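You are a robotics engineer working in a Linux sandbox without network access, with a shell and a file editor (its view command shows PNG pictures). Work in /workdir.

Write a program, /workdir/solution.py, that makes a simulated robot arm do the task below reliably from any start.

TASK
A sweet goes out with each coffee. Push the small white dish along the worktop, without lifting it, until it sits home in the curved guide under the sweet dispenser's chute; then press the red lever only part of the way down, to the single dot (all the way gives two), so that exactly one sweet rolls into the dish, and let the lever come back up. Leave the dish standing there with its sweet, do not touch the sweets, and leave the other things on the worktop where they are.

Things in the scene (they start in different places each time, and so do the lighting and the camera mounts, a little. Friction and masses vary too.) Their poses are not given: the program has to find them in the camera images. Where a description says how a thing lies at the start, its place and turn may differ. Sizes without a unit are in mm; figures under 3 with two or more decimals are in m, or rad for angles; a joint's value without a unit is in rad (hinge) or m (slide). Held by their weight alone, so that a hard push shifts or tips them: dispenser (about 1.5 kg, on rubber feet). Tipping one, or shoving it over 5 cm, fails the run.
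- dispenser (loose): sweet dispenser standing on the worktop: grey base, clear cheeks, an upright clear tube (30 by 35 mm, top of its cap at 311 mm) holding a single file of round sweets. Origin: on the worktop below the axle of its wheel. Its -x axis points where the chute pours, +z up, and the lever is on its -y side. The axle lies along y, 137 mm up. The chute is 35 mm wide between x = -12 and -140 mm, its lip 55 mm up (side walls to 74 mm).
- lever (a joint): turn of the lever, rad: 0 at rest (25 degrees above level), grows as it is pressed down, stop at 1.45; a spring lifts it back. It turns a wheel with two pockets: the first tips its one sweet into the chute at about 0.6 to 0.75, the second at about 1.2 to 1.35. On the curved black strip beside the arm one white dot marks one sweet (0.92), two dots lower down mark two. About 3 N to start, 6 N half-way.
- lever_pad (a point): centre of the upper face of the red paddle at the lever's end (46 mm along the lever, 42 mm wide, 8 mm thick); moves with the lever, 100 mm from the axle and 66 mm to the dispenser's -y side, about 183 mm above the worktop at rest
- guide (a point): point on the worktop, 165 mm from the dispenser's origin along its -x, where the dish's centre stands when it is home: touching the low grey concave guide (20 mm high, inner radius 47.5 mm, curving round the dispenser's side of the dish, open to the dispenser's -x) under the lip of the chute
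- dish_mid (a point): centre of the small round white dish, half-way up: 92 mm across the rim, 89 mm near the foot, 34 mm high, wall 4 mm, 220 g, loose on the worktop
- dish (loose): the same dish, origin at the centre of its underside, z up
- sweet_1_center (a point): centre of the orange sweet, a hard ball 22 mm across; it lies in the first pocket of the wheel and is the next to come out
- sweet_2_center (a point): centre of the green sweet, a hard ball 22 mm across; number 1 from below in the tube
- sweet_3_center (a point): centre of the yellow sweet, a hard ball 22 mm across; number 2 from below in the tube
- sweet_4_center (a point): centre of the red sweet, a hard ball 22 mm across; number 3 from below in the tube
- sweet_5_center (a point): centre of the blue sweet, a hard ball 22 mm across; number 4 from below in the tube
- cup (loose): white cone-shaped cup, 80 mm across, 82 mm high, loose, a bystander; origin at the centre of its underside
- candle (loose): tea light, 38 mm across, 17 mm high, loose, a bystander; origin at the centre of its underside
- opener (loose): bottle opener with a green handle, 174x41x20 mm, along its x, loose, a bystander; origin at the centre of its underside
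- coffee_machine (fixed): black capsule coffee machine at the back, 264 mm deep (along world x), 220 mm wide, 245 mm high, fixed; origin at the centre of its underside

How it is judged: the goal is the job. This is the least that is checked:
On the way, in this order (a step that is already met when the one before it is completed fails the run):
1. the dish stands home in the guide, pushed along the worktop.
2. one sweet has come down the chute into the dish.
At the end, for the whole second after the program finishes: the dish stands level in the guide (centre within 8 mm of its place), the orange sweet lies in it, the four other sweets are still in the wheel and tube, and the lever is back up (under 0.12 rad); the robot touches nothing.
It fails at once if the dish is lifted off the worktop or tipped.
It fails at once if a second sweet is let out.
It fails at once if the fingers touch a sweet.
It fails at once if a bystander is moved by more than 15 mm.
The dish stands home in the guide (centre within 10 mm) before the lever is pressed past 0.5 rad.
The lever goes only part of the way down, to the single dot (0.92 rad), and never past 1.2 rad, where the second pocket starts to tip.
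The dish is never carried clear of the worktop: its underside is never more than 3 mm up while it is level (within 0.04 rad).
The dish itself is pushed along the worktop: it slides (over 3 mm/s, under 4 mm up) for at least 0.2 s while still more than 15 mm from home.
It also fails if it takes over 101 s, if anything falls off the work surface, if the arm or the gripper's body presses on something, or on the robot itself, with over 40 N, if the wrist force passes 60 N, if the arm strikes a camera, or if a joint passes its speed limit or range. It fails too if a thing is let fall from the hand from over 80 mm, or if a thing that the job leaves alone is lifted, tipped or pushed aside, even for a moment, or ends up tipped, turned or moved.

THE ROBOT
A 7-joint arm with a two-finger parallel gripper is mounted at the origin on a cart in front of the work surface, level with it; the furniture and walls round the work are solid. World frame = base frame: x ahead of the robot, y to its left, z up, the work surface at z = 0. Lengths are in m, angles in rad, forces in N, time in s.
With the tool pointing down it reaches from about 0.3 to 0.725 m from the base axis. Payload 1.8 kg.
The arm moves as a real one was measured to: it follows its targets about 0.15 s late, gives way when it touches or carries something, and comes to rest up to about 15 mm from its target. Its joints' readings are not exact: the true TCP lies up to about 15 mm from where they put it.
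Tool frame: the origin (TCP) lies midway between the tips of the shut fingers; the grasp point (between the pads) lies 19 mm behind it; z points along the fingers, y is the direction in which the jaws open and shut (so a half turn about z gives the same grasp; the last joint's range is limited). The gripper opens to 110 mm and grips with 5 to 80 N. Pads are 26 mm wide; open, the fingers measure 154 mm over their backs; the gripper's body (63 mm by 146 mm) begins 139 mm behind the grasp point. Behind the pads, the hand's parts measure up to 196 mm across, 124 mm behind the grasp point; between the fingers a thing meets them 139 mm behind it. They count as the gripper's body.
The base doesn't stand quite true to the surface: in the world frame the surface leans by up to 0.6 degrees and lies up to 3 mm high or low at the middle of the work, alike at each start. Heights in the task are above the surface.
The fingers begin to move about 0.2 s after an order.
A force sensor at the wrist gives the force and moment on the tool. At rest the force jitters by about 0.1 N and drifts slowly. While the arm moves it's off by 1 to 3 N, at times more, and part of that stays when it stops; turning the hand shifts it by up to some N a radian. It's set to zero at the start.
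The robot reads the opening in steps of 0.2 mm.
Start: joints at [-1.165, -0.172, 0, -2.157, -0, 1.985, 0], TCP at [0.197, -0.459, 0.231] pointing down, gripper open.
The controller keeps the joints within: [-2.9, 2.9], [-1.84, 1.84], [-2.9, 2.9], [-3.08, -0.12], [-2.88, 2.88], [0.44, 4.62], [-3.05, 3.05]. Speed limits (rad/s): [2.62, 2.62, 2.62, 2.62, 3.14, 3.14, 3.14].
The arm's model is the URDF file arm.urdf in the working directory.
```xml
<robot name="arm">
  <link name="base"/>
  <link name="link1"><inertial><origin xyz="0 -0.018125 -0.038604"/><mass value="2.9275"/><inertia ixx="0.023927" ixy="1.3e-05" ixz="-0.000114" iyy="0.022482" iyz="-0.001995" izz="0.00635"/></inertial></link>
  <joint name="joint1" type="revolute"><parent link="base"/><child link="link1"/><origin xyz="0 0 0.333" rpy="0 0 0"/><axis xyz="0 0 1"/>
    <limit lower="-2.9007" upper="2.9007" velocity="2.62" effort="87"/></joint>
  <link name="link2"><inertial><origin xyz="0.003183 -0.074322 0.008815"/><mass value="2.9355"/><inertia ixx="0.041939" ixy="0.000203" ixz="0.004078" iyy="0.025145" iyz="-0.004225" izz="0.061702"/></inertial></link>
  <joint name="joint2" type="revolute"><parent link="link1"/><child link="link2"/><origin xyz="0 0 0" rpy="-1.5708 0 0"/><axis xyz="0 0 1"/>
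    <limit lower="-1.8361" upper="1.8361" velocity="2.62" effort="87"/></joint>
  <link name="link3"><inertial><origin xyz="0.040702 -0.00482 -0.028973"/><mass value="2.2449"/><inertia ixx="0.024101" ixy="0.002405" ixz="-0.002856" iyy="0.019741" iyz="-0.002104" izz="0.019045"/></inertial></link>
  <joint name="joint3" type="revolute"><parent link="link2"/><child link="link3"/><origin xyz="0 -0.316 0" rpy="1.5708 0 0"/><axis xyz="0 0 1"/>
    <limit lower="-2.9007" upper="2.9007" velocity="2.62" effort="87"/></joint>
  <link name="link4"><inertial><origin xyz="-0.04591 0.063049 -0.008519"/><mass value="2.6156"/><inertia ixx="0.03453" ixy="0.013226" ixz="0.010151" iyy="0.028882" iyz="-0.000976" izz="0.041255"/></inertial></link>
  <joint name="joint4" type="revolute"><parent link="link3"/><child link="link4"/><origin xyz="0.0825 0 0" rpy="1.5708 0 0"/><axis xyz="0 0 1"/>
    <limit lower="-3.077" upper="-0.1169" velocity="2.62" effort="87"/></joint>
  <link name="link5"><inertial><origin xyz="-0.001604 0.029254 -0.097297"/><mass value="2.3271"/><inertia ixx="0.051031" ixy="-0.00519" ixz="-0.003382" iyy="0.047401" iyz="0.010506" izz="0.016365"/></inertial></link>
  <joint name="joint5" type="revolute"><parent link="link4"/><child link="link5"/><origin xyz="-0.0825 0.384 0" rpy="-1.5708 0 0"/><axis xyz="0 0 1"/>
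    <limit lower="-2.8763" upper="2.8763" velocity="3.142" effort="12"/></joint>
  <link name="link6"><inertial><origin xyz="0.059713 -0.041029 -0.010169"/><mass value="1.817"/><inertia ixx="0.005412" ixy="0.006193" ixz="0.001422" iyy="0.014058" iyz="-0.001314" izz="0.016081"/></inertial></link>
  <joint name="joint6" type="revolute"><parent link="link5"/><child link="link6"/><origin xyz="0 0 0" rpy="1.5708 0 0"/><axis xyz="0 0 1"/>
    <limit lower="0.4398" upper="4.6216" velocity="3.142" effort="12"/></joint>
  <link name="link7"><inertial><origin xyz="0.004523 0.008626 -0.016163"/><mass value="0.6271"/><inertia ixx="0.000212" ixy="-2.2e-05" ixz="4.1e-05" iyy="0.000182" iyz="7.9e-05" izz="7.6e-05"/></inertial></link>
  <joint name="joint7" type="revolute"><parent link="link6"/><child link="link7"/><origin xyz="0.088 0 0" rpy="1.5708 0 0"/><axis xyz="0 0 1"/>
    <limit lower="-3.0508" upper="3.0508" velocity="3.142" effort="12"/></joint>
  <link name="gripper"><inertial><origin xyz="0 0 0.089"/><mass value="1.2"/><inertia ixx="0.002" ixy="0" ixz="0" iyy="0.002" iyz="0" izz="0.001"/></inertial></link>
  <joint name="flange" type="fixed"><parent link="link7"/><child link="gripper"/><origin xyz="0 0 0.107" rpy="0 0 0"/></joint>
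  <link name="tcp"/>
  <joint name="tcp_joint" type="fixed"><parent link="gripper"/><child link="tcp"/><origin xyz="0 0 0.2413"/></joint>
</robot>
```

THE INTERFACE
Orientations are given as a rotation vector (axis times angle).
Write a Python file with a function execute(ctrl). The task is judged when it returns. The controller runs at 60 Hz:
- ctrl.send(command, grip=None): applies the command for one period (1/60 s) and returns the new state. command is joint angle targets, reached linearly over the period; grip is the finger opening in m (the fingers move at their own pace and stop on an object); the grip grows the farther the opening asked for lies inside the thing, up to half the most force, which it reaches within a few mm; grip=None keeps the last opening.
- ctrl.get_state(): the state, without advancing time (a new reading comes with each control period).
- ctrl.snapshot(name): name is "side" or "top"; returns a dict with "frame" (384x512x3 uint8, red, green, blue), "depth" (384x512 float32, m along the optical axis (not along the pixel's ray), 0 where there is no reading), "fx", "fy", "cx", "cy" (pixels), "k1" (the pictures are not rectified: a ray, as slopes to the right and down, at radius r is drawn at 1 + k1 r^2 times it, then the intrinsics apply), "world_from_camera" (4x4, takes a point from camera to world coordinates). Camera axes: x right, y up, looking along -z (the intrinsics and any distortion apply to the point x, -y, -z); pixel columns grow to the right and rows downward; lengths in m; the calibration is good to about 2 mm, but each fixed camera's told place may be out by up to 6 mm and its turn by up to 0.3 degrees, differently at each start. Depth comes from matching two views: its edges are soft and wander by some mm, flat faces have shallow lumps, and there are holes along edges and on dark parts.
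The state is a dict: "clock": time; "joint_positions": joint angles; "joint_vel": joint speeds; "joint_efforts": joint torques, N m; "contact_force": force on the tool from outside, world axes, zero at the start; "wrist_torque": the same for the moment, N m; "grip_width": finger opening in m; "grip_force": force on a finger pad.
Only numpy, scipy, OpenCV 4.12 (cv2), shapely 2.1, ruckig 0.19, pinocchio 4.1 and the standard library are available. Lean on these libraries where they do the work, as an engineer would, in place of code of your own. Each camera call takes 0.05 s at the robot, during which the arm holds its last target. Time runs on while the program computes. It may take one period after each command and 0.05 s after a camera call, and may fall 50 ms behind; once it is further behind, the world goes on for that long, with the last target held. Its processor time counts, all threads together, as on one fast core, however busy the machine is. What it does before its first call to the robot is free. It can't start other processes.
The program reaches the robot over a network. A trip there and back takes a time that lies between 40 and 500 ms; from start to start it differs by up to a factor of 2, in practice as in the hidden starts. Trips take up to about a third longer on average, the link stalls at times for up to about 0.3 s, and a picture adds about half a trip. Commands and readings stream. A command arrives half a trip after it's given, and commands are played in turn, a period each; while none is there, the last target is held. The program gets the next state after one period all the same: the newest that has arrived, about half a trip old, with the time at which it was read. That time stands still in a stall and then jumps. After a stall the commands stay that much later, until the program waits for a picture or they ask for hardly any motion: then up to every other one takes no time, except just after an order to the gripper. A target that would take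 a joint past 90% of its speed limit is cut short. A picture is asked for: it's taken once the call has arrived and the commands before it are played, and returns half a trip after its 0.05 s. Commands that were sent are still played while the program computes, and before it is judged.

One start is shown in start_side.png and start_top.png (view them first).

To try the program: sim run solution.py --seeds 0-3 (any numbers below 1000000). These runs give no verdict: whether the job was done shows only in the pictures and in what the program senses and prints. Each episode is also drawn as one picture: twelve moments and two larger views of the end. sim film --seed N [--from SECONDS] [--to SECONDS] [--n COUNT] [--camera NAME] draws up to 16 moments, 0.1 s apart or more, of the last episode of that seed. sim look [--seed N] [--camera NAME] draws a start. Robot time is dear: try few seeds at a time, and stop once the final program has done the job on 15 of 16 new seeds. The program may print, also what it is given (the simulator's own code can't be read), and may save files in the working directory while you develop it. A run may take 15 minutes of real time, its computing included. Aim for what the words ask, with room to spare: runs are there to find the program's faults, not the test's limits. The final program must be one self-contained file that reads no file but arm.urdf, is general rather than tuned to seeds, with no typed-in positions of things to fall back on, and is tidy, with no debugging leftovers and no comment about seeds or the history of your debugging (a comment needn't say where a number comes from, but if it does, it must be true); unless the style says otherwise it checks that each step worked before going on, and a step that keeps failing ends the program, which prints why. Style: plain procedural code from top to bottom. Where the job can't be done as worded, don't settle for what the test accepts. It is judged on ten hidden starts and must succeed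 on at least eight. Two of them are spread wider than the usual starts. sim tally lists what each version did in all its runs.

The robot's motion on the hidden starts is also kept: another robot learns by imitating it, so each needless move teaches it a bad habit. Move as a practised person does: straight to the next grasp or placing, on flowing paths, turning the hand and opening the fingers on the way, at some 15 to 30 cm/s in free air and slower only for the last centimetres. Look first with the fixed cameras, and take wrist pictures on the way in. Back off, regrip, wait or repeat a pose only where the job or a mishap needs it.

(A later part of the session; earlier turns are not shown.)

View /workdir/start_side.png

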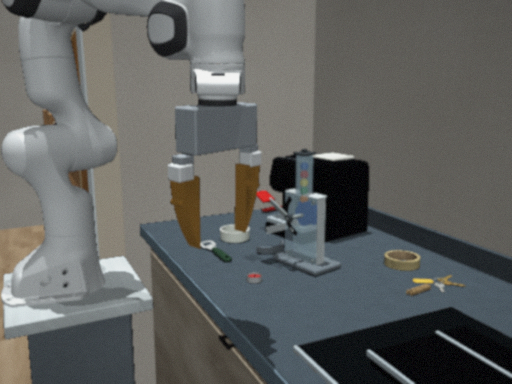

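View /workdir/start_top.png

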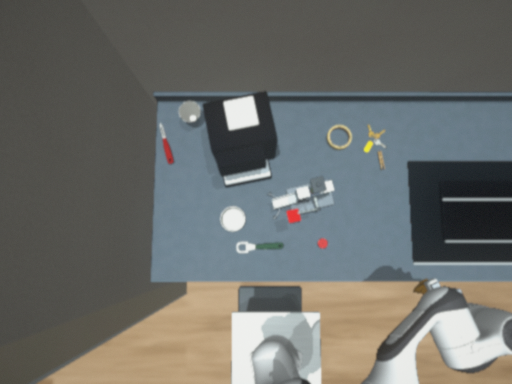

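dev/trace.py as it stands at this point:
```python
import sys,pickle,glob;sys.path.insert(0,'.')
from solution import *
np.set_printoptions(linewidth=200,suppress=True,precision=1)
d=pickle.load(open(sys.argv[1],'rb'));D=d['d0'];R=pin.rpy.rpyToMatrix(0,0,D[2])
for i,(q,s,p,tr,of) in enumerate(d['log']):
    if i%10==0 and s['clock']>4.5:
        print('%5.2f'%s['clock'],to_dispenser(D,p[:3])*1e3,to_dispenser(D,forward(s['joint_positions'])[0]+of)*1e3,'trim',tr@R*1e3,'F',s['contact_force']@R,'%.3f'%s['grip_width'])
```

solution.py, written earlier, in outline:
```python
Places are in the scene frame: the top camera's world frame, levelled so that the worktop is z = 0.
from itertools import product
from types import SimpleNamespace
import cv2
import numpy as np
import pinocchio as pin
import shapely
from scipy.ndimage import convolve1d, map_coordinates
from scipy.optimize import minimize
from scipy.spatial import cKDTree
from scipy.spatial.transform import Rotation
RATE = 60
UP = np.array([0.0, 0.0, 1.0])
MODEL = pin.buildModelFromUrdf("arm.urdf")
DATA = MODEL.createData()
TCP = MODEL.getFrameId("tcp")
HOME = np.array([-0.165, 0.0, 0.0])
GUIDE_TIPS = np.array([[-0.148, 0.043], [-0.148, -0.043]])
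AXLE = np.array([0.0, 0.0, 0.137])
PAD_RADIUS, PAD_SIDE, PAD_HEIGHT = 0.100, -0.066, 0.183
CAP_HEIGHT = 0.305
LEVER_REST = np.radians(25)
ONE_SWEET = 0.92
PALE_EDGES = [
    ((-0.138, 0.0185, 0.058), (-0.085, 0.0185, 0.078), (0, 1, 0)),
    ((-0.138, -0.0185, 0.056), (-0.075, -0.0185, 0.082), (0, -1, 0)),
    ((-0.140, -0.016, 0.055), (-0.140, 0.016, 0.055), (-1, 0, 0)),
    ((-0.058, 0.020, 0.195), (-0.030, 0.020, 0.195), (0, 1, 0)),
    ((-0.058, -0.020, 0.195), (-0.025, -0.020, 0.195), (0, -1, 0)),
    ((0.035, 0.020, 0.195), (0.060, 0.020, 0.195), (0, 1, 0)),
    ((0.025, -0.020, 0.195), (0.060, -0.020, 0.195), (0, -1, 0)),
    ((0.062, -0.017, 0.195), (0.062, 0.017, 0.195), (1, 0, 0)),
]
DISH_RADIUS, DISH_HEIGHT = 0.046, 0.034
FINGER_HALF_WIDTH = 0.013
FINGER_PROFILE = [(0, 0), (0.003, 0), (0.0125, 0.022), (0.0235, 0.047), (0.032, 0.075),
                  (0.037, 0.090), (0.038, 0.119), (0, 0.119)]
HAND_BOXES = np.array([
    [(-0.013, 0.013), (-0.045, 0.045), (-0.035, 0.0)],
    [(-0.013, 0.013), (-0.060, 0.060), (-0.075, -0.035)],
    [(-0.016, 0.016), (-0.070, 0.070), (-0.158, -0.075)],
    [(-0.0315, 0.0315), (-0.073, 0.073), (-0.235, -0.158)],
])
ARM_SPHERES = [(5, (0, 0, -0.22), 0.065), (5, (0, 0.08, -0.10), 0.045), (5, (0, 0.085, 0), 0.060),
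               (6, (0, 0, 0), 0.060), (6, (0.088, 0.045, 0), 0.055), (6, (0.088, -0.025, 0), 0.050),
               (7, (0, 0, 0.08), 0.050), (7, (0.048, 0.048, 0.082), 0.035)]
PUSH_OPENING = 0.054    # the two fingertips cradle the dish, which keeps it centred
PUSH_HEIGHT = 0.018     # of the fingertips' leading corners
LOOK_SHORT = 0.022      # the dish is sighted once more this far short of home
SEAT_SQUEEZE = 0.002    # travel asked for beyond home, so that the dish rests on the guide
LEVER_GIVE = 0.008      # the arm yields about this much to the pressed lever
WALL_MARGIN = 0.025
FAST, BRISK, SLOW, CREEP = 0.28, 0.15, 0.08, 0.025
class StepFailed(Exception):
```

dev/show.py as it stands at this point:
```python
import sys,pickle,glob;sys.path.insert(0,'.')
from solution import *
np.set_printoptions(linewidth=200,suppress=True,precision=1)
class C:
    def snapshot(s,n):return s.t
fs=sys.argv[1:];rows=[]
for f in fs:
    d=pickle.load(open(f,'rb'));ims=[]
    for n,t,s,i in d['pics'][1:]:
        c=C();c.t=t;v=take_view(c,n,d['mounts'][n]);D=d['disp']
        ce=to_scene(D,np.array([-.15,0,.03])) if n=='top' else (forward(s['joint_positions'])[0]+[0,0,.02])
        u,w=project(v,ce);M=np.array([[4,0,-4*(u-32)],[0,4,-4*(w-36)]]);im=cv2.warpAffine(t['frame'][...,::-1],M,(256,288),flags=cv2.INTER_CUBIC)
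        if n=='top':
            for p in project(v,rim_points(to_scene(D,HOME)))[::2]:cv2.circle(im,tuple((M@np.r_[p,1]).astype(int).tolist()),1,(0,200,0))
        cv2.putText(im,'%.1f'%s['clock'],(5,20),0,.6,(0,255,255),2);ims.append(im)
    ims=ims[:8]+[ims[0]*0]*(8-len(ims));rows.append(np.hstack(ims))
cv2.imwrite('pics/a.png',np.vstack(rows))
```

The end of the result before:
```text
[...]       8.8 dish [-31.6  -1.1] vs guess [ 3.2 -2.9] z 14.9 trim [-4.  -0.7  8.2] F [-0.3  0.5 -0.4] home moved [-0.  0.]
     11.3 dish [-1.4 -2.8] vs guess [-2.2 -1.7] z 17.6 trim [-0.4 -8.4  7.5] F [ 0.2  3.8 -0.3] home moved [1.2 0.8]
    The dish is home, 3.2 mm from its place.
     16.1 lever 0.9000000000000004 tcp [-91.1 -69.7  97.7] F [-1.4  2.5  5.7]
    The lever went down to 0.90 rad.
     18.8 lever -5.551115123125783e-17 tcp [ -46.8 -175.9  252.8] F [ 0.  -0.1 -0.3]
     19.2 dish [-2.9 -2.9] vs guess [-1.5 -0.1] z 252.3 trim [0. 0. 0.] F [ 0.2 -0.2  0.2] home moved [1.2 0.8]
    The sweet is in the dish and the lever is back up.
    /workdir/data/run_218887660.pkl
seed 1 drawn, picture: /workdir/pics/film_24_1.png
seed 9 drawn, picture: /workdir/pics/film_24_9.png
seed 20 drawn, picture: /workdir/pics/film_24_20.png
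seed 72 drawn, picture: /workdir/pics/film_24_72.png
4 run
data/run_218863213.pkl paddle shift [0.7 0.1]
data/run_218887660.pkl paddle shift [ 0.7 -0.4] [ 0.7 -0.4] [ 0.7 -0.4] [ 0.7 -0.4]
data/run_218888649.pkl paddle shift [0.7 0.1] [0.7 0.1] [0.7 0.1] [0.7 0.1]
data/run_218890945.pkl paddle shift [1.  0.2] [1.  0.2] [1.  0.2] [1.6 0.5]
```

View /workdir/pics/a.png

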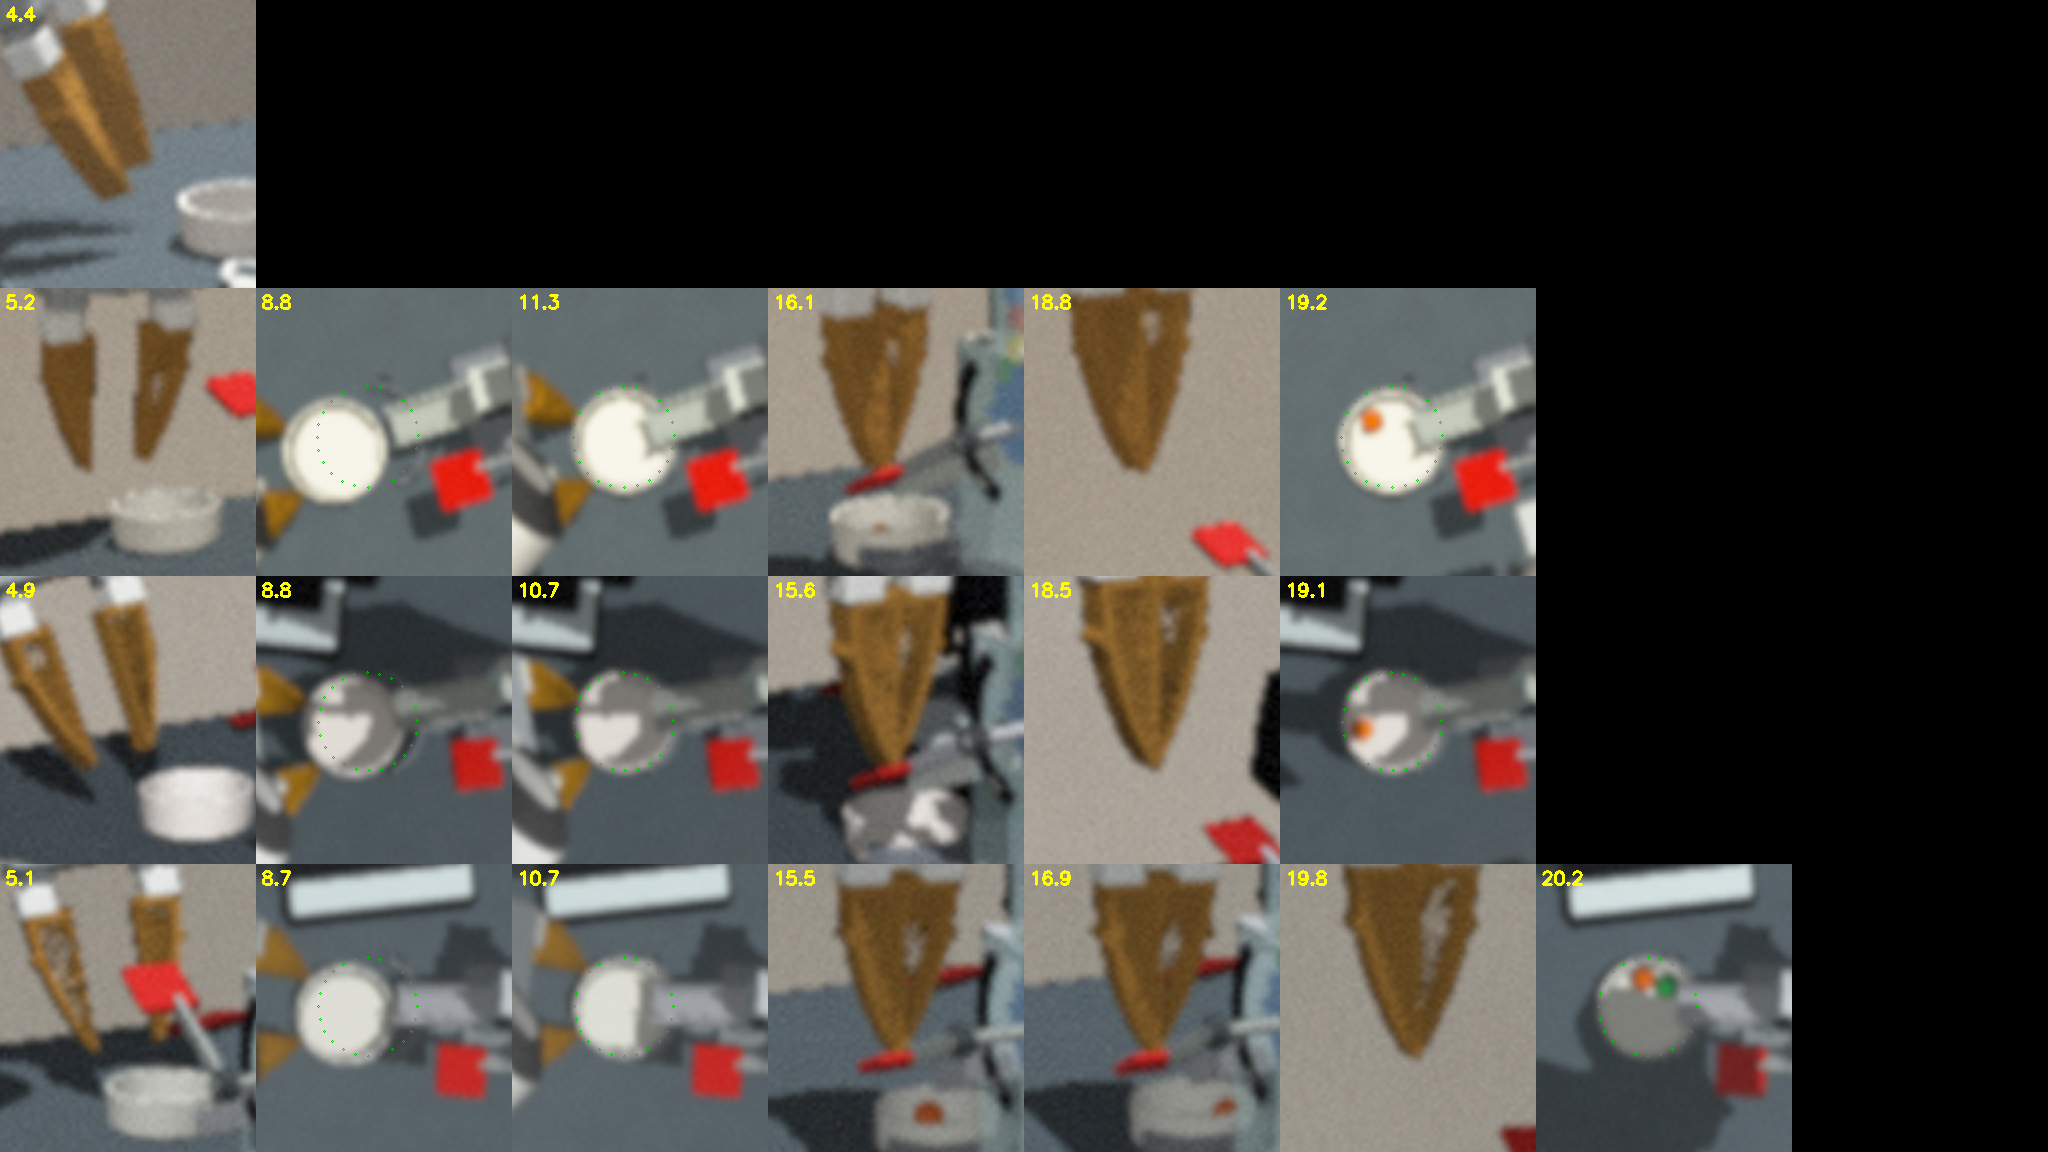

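```bash
cd /workdir; python dev/trace.py data/run_218890945.pkl | tail -42; python dev/trace.py data/run_218863213.pkl; sim film --seed 72 --from 17 --to 20 --n 16 --camera side;  sim film --seed 9 --from 5 --to 8 --n 9 --camera side
```

```text
11.42 [-234.     5.3   72.7] [-217.4    5.4   13.8] trim [0. 0. 0.] F [0.5 0.1 0.2] 0.054
11.60 [-228.     0.6  109.1] [-230.8    6.8   17.5] trim [0. 0. 0.] F [-0.9 -0.8 -1.8] 0.054
11.75 [-217.5   -6.5  144.1] [-238.3   15.    38.6] trim [0. 0. 0.] F [-1.1  0.2 -1.3] 0.054
11.93 [-202.3  -16.   176.7] [-233.9   15.8   83.9] trim [0. 0. 0.] F [-0.3  0.4 -0.8] 0.013
12.07 [-181.9  -27.8  205.4] [-225.3   11.1  122.2] trim [0. 0. 0.] F [-0.3  0.   0.3] 0.001
12.22 [-155.6  -41.7  227. ] [-213.2    5.1  152. ] trim [0. 0. 0.] F [-0.7  0.3  0.4] 0.001
12.41 [-123.8  -55.9  233.1] [-191.8   -6.4  186.2] trim [0. 0. 0.] F [-1.   0.8 -0.4] 0.001
12.59 [-96.6 -64.4 216.1] [-164.3  -21.1  215.7] trim [0. 0. 0.] F [-0.3 -0.4  1.3] 0.001
12.77 [-87.6 -65.9 198.9] [-131.3  -38.1  233.9] trim [0. 0. 0.] F [ 0.2 -0.5  1.4] 0.001
12.93 [-87.7 -65.9 190.4] [-100.7  -53.2  231.4] trim [0. 0. 0.] F [ 1.1 -0.5  2. ] 0.001
13.10 [-90.4 -65.9 181.2] [-83.7 -69.5 212. ] trim [0. 0. 0.] F [ 1.1 -0.7  0.4] 0.001
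13.26 [-93.9 -65.9 171.1] [-80.4 -73.3 195. ] trim [0. 0. 0.] F [ 0.7 -0.1 -1. ] 0.001
13.43 [-96.6 -65.9 160.8] [-83.8 -71.8 187.5] trim [0. 0. 0.] F [ 0.   0.3 -0. ] 0.001
13.55 [-98.4 -65.9 150.3] [-85.5 -71.8 182.1] trim [0. 0. 0.] F [-0.1  0.   0.7] 0.001
13.77 [-99.4 -65.9 139.7] [-89.5 -71.5 172.3] trim [0. 0. 0.] F [-0.1 -0.1  3.7] 0.001
13.93 [-99.5 -65.9 129.1] [-92.8 -71.3 162.7] trim [0. 0. 0.] F [-1.  -0.3  3.3] 0.001
14.06 [-98.6 -65.9 118.5] [-94.9 -71.1 154. ] trim [0. 0. 0.] F [-1.2 -0.3  4. ] 0.001
14.27 [-96.6 -65.9 108. ] [-96.8 -70.8 141. ] trim [0. 0. 0.] F [-1.8  0.   4.6] 0.001
14.41 [-93.7 -65.9  98. ] [-97.2 -70.7 132.6] trim [0. 0. 0.] F [-1.9 -0.2  5. ] 0.001
14.58 [-91.7 -65.9  92.4] [-97.3 -70.4 122.5] trim [0. 0. 0.] F [ 0.6 -0.1  5.8] 0.001
14.73 [-91.5 -65.9  92.1] [-96.  -70.2 113.6] trim [0. 0. 0.] F [-0.3 -0.2  5.8] 0.001
14.91 [-91.5 -65.9  92.1] [-93.6 -70.  103.5] trim [0. 0. 0.] F [-0.2 -0.1  6.3] 0.001
15.57 [-91.5 -65.9  92.1] [-91.6 -69.3  97.3] trim [0. 0. 0.] F [-2.4 -0.3  5.7] 0.001
15.72 [-91.1 -65.9  91.2] [-91.6 -69.3  97.3] trim [0. 0. 0.] F [-2.3 -0.2  5.7] 0.001
15.91 [-89.6 -65.9  88. ] [-91.6 -69.3  97.3] trim [0. 0. 0.] F [-2.5 -0.4  5.7] 0.001
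16.07 [-88.8 -65.9  86.1] [-91.6 -69.3  97.3] trim [0. 0. 0.] F [-2.4 -0.1  5.8] 0.001
16.20 [-88.7 -65.9  86. ] [-91.6 -69.4  96.8] trim [0. 0. 0.] F [-1.9 -0.1  6. ] 0.001
16.39 [-88.7 -65.9  86. ] [-90.7 -69.3  94.3] trim [0. 0. 0.] F [-1.1 -0.4  6.4] 0.001
17.02 [-88.8 -65.9  86.1] [-90.  -69.2  92.3] trim [0. 0. 0.] F [-1.1 -0.5  6.5] 0.001
17.18 [-90.8 -65.9  90.7] [-90.  -69.2  92.3] trim [0. 0. 0.] F [-1.1 -0.5  6.5] 0.001
17.34 [-95.8 -65.9 105.5] [-89.9 -69.2  92.3] trim [0. 0. 0.] F [-1.1 -0.5  6.5] 0.001
17.51 [-98.9 -65.9 122.5] [-89.9 -69.2  92.3] trim [0. 0. 0.] F [-1.  -0.5  6.6] 0.001
17.70 [-99.3 -65.9 139.8] [-90.5 -68.1  94.3] trim [0. 0. 0.] F [-1.8 -2.7  5. ] 0.001
17.85 [-97.2 -65.9 157. ] [-94.7 -64.4 104.9] trim [0. 0. 0.] F [-2.7 -2.6  4.5] 0.001
18.06 [-92.9 -65.9 173.7] [-97.5 -62.5 128.7] trim [0. 0. 0.] F [-2.1 -1.7  4.4] 0.001
18.23 [-88.3 -65.9 191.9] [-96.9 -62.2 146.3] trim [0. 0. 0.] F [ 0.6 -1.2  3. ] 0.001
18.38 [-84.6 -73.5 212.8] [-94.1 -61.4 161.4] trim [0. 0. 0.] F [ 0.5 -1.   3. ] 0.001
18.55 [ -74.2 -102.2  226.6] [-88.9 -60.7 177.5] trim [0. 0. 0.] F [ 1.1 -0.6  1.6] 0.001
18.71 [ -62.2 -135.5  238.7] [-85.2 -60.5 193.9] trim [0. 0. 0.] F [0.1 1.1 0.4] 0.001
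18.88 [ -51.2 -165.7  249.7] [-81.5 -71.3 211.2] trim [0. 0. 0.] F [-0.1  1.1 -0.2] 0.001
19.05 [ -47.5 -175.8  253.3] [ -67.8 -100.1  227.7] trim [0. 0. 0.] F [0.1 0.6 0.9] 0.001
19.20 [ -47.5 -176.   253.4] [ -55.5 -132.9  240.1] trim [0. 0. 0.] F [ 0.6  0.1 -0.1] 0.001
 4.52 [-359.8  -70.1   41.8] [-357.2  -75.5   41.8] trim [0.  0.  5.5] F [-0.3 -0.1  0.1] 0.054
 4.71 [-358.9  -69.4   40.4] [-357.2  -75.5   41.8] trim [0.  0.  5.5] F [-0.3 -0.2  0.2] 0.054
 4.86 [-353.9  -65.8   32.2] [-357.2  -75.5   41.8] trim [0.  0.  5.5] F [-0.2 -0.1  0.1] 0.054
 5.03 [-347.4  -61.    21.7] [-357.   -75.4   41.9] trim [0.  0.  5.5] F [-0.3 -0.1  0.1] 0.054
 5.20 [-341.   -56.3   14.1] [-352.6  -72.6   42. ] trim [0.  0.  5.5] F [-0.6 -0.3  0.9] 0.054
 5.36 [-334.6  -51.4   13.1] [-344.7  -70.3   35.8] trim [0.  0.  5.5] F [-0.1  0.3  0.2] 0.054
 5.53 [-327.9  -44.8   13.1] [-336.8  -66.5   25. ] trim [0.  0.  5.5] F [-0.1 -0.5  0.3] 0.054
 5.69 [-321.2  -33.9   13.1] [-331.8  -60.7   18.6] trim [-1.   1.5  4.7] F [ 0.4 -0.2 -0.4] 0.054
 5.83 [-314.2  -22.6   13.1] [-328.8  -55.8   17.3] trim [-1.8  2.9  3.7] F [-0.7 -0.4 -0.2] 0.054
 6.00 [-306.4  -11.8   13.1] [-323.7  -48.9   19. ] trim [-2.3  4.   2.8] F [-0.2 -0.7 -0.1] 0.054
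 6.20 [-297.5   -1.9   13.1] [-320.9  -31.6   21.8] trim [-2.4  4.4  1.3] F [-1.2 -1.   0.2] 0.054
 6.34 [-287.1    6.3   13.1] [-315.2  -18.8   21.4] trim [-2.4  4.2 -0.4] F [-0.7 -1.   1.8] 0.054
 6.47 [-275.2   12.3   13.1] [-310.3   -7.7   21.2] trim [-2.4  3.7 -2. ] F [-1.  -0.4  2.8] 0.054
 6.68 [-262.4   15.5   13.1] [-300.7    6.8   20.7] trim [-2.5  2.7 -3.6] F [-2.1 -1.   4.2] 0.054
 6.84 [-249.2   16.2   13.1] [-290.8   16.    20.4] trim [-2.6  1.3 -5.1] F [-1.9 -0.5  6.1] 0.054
picture: /workdir/pics/part_0_72.png
picture: /workdir/pics/part_1_9.png
```

View /workdir/pics/part_0_72.png

View /workdir/pics/part_1_9.png

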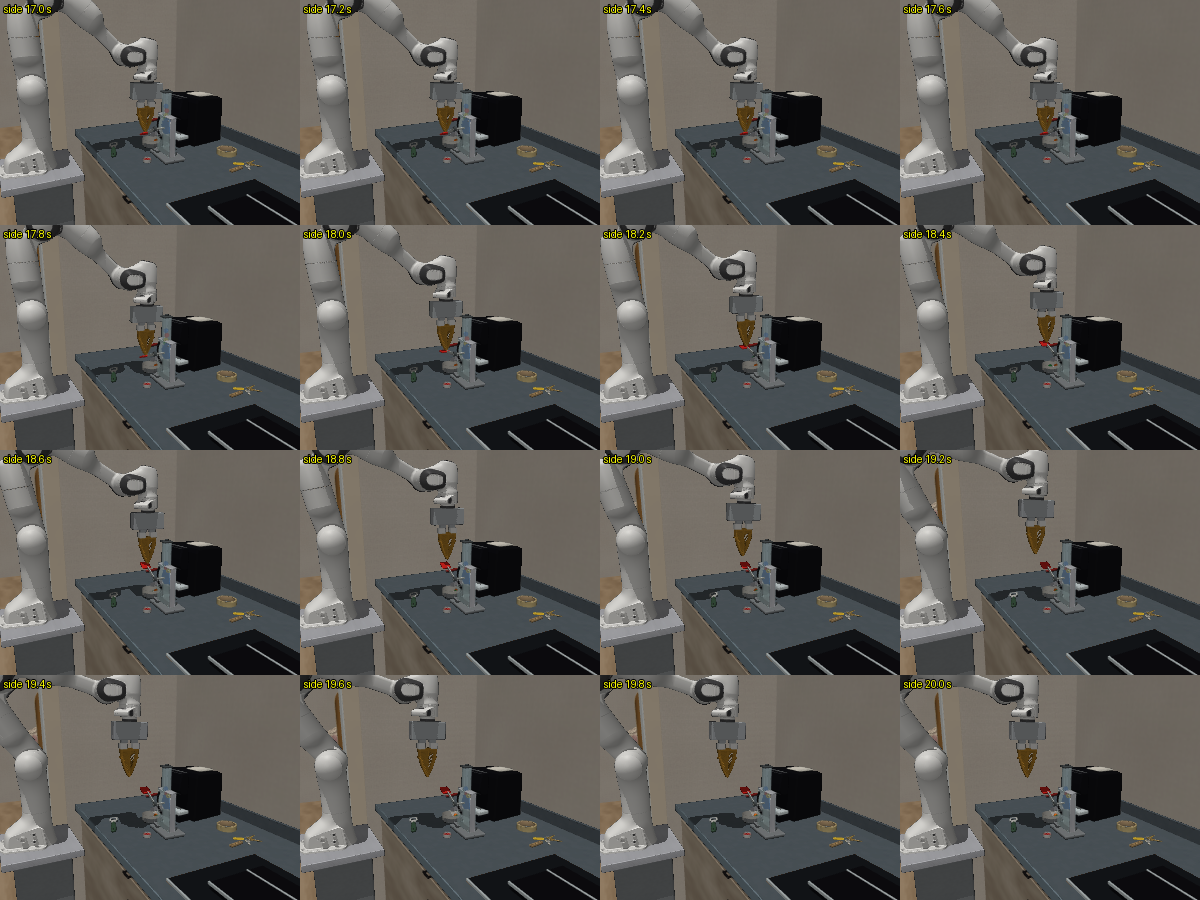

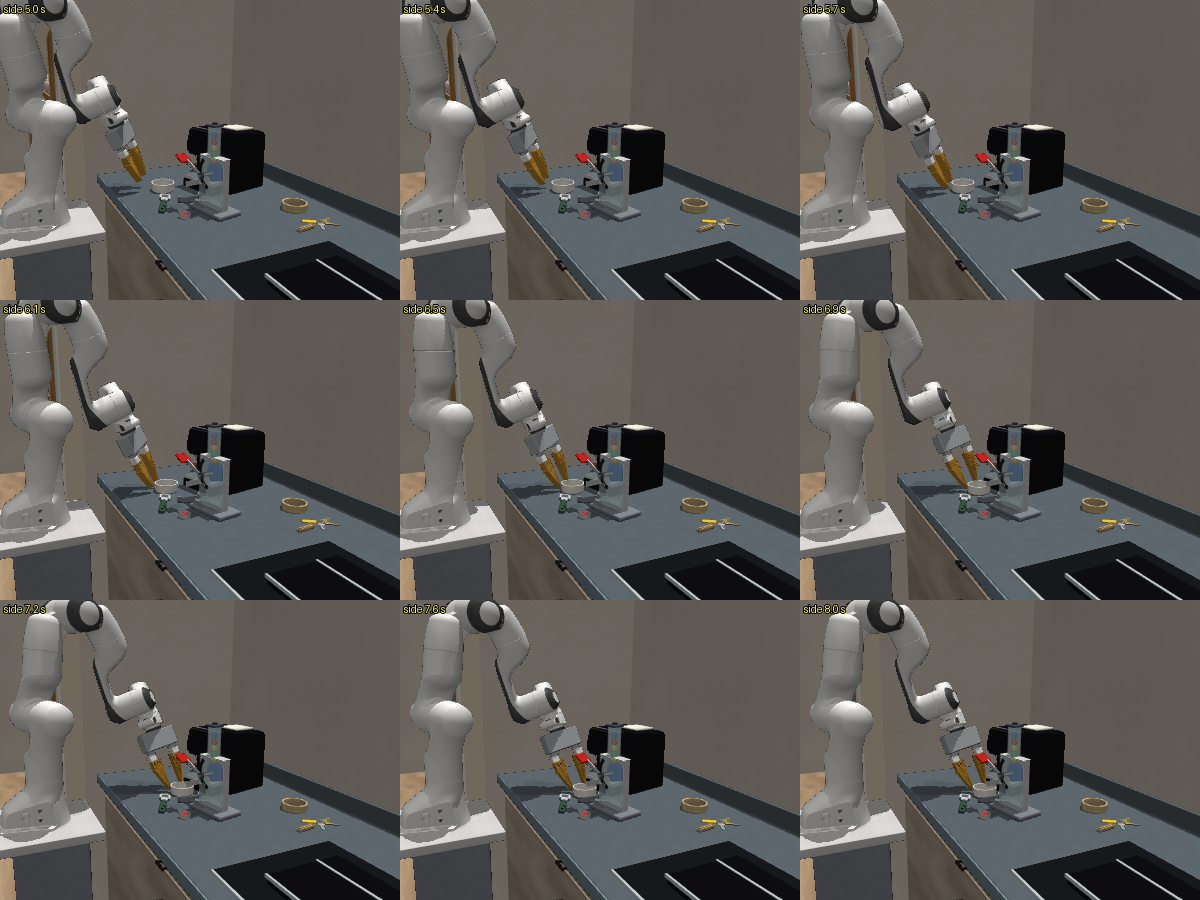

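```bash
cd /workdir; cat > dev/wheel.py <<'E'
import sys,pickle,glob;sys.path.insert(0,'.')
from solution import *
class C:
    def snapshot(s,n):return s.t
rows=[]
for f in sys.argv[1:]:
    d=pickle.load(open(f,'rb'));ims=[]
    for n,t,s,i in d['pics'][1:]:
        if n!='side':continue
        c=C();c.t=t;v=take_view(c,n,d['mounts'][n]);D=d['disp']
        u,w=project(v,to_scene(D,np.array([-.06,0,.16])));M=np.array([[6,0,-6*(u-42)],[0,6,-6*(w-62)]]);im=cv2.warpAffine(t['frame'][...,::-1],M,(480,760),flags=cv2.INTER_CUBIC)
        im=cv2.convertScaleAbs(im,alpha=1.4)
        cv2.putText(im,'%.1f'%s['clock'],(5,20),0,.6,(0,255,255),2);ims.append(im)
    ims=ims[:4]+[ims[0]*0]*(4-len(ims));rows.append(np.hstack(ims))
cv2.imwrite('pics/a.png',np.vstack(rows))
E
python dev/wheel.py data/run_218890945.pkl data/run_218887660.pkl;  sim film --seed 72 --from 14 --to 20 --n 16 --camera top
```

View /workdir/pics/a.png

View /workdir/pics/part_2_72.png

```text
picture: /workdir/pics/part_2_72.png
```

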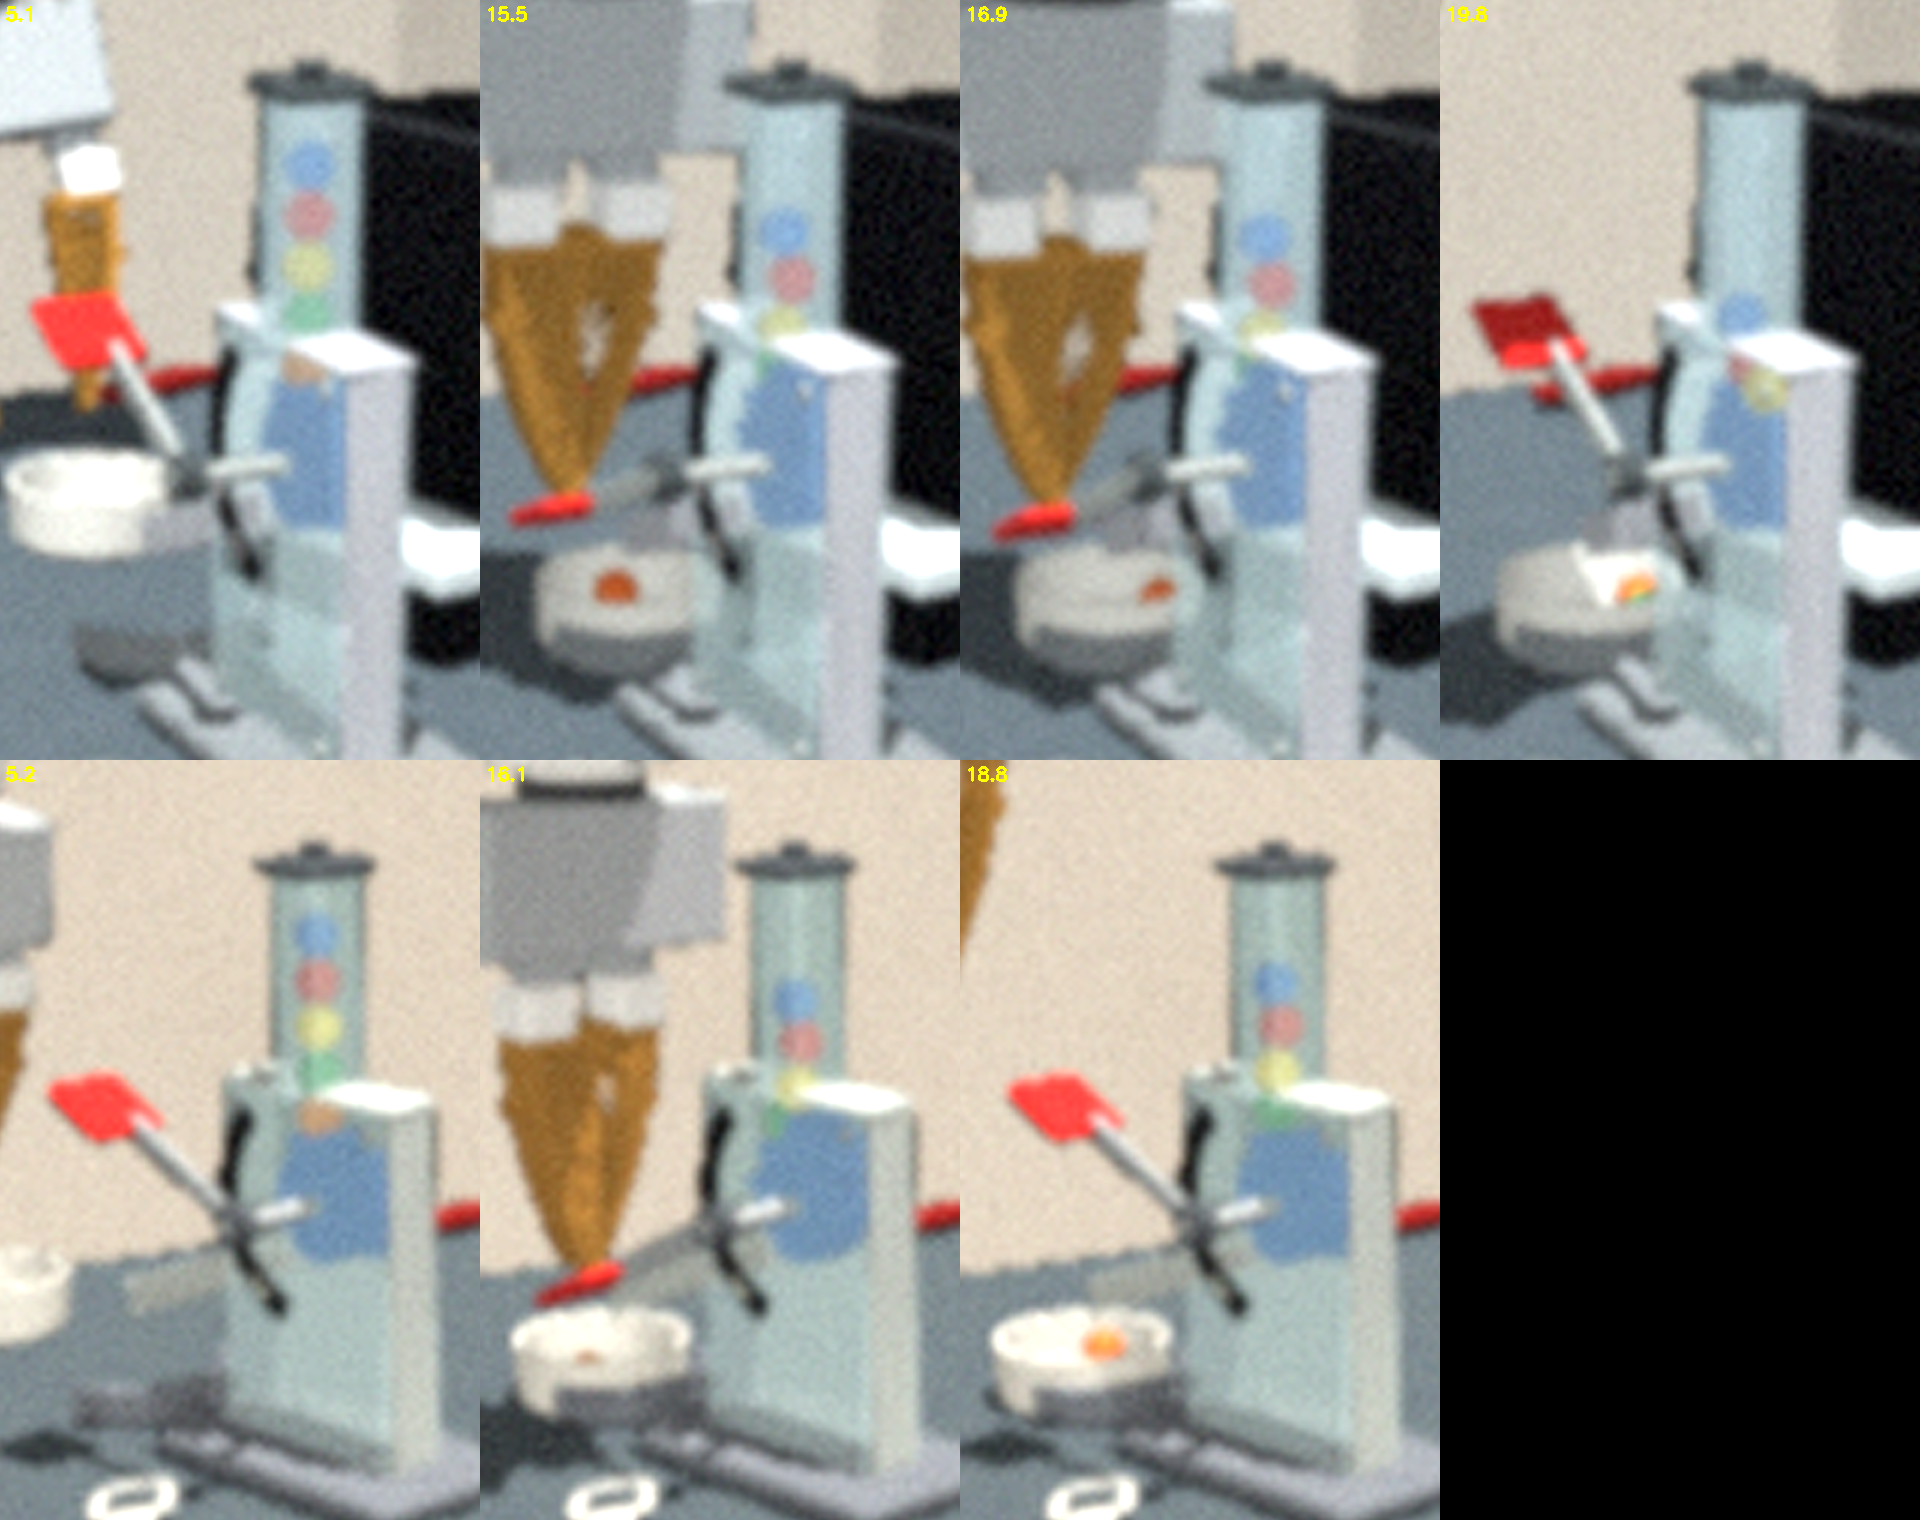

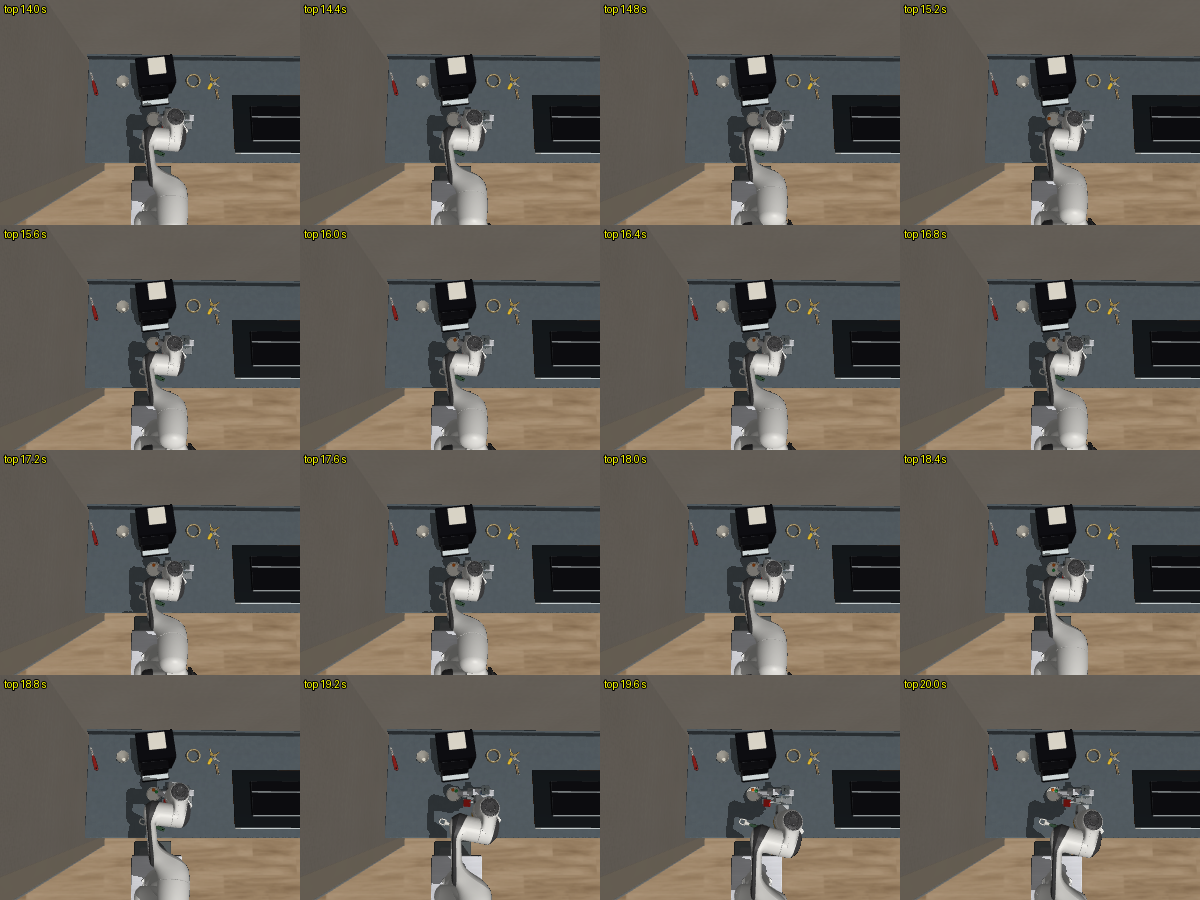

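```bash
cd /workdir; cat > dev/lev_tail.py <<'E'

import pickle,time
def execute(ctrl):
    sc=survey(ctrl);arm=start_arm(ctrl);D=sc.dispenser
    above=shifted(pressing_pose(D,0),[0,0,.04])
    mid=shifted(above,[-.1,-.1,.08])
    glide(arm,[(mid,.4),(above,.25)],20,grip=0.0);settle(arm)
    side=take_view(ctrl,'side');st=ctrl.get_state();p,R=forward(st['joint_positions'])
    register_side_view(side,D,sc.wall);recalibrate(arm,offset=sight_hand(side,p,R,st['grip_width']))
    pics=[]
    def look():
        settle(arm,.25);t=ctrl.snapshot('side')
        class C:
            def snapshot(s,n):return t
        v=take_view(C(),'side',side.mount);pics.append((t['frame'],project(v,to_scene(D,np.array([-.01,0,.175]))),v))
    look()
    a=0
    for b,sp in PLAN:
        glide(arm,[(lever_arc(D,a,b),sp)],20,blend=.25);a=b
        look()
    ims=[]
    for f,(u,w),v in pics:
        M=np.array([[10,0,-10*(u-19)],[0,10,-10*(w-34)]]);im=cv2.warpAffine(cv2.GaussianBlur(f[...,::-1],(0,0),.5),M,(380,560),flags=cv2.INTER_CUBIC)
        im=cv2.convertScaleAbs(im,alpha=2.0,beta=-90);an=lever_angle(v,D,-.1,1.3)
        cv2.putText(im,'%.2f'%(an if an is not None else -1),(5,30),0,1,(0,0,255),2);ims.append(im)
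    while len(ims)%5:ims.append(ims[0]*0)
    cv2.imwrite('/workdir/pics/a.png',np.vstack([np.hstack(ims[i:i+5]) for i in range(0,len(ims),5)]))
E
(cat solution.py; echo "PLAN=[(.3,.06),(.5,.06),(.65,.06),(.8,.06),(.92,.06),(1.02,.04),(.85,.04),(.77,.04),(.69,.04),(.61,.04),(.5,.04),(.35,.04),(.15,.05),(-.15,.06)]"; cat dev/lev_tail.py) > dev/lev.py; sim run dev/lev.py --seeds 1
```

View /workdir/pics/a.png

```text
seed 1: ran (24.82 s, 0.48 s of it while the program computed)
  peaks (forces smoothed over 0.04 s; joint_speed as a share of its limit): {'wrist_N': 7.7, 'joint_speed': 0.51}
seed 1 drawn, picture: /workdir/pics/film_25_1.png
1 run
```

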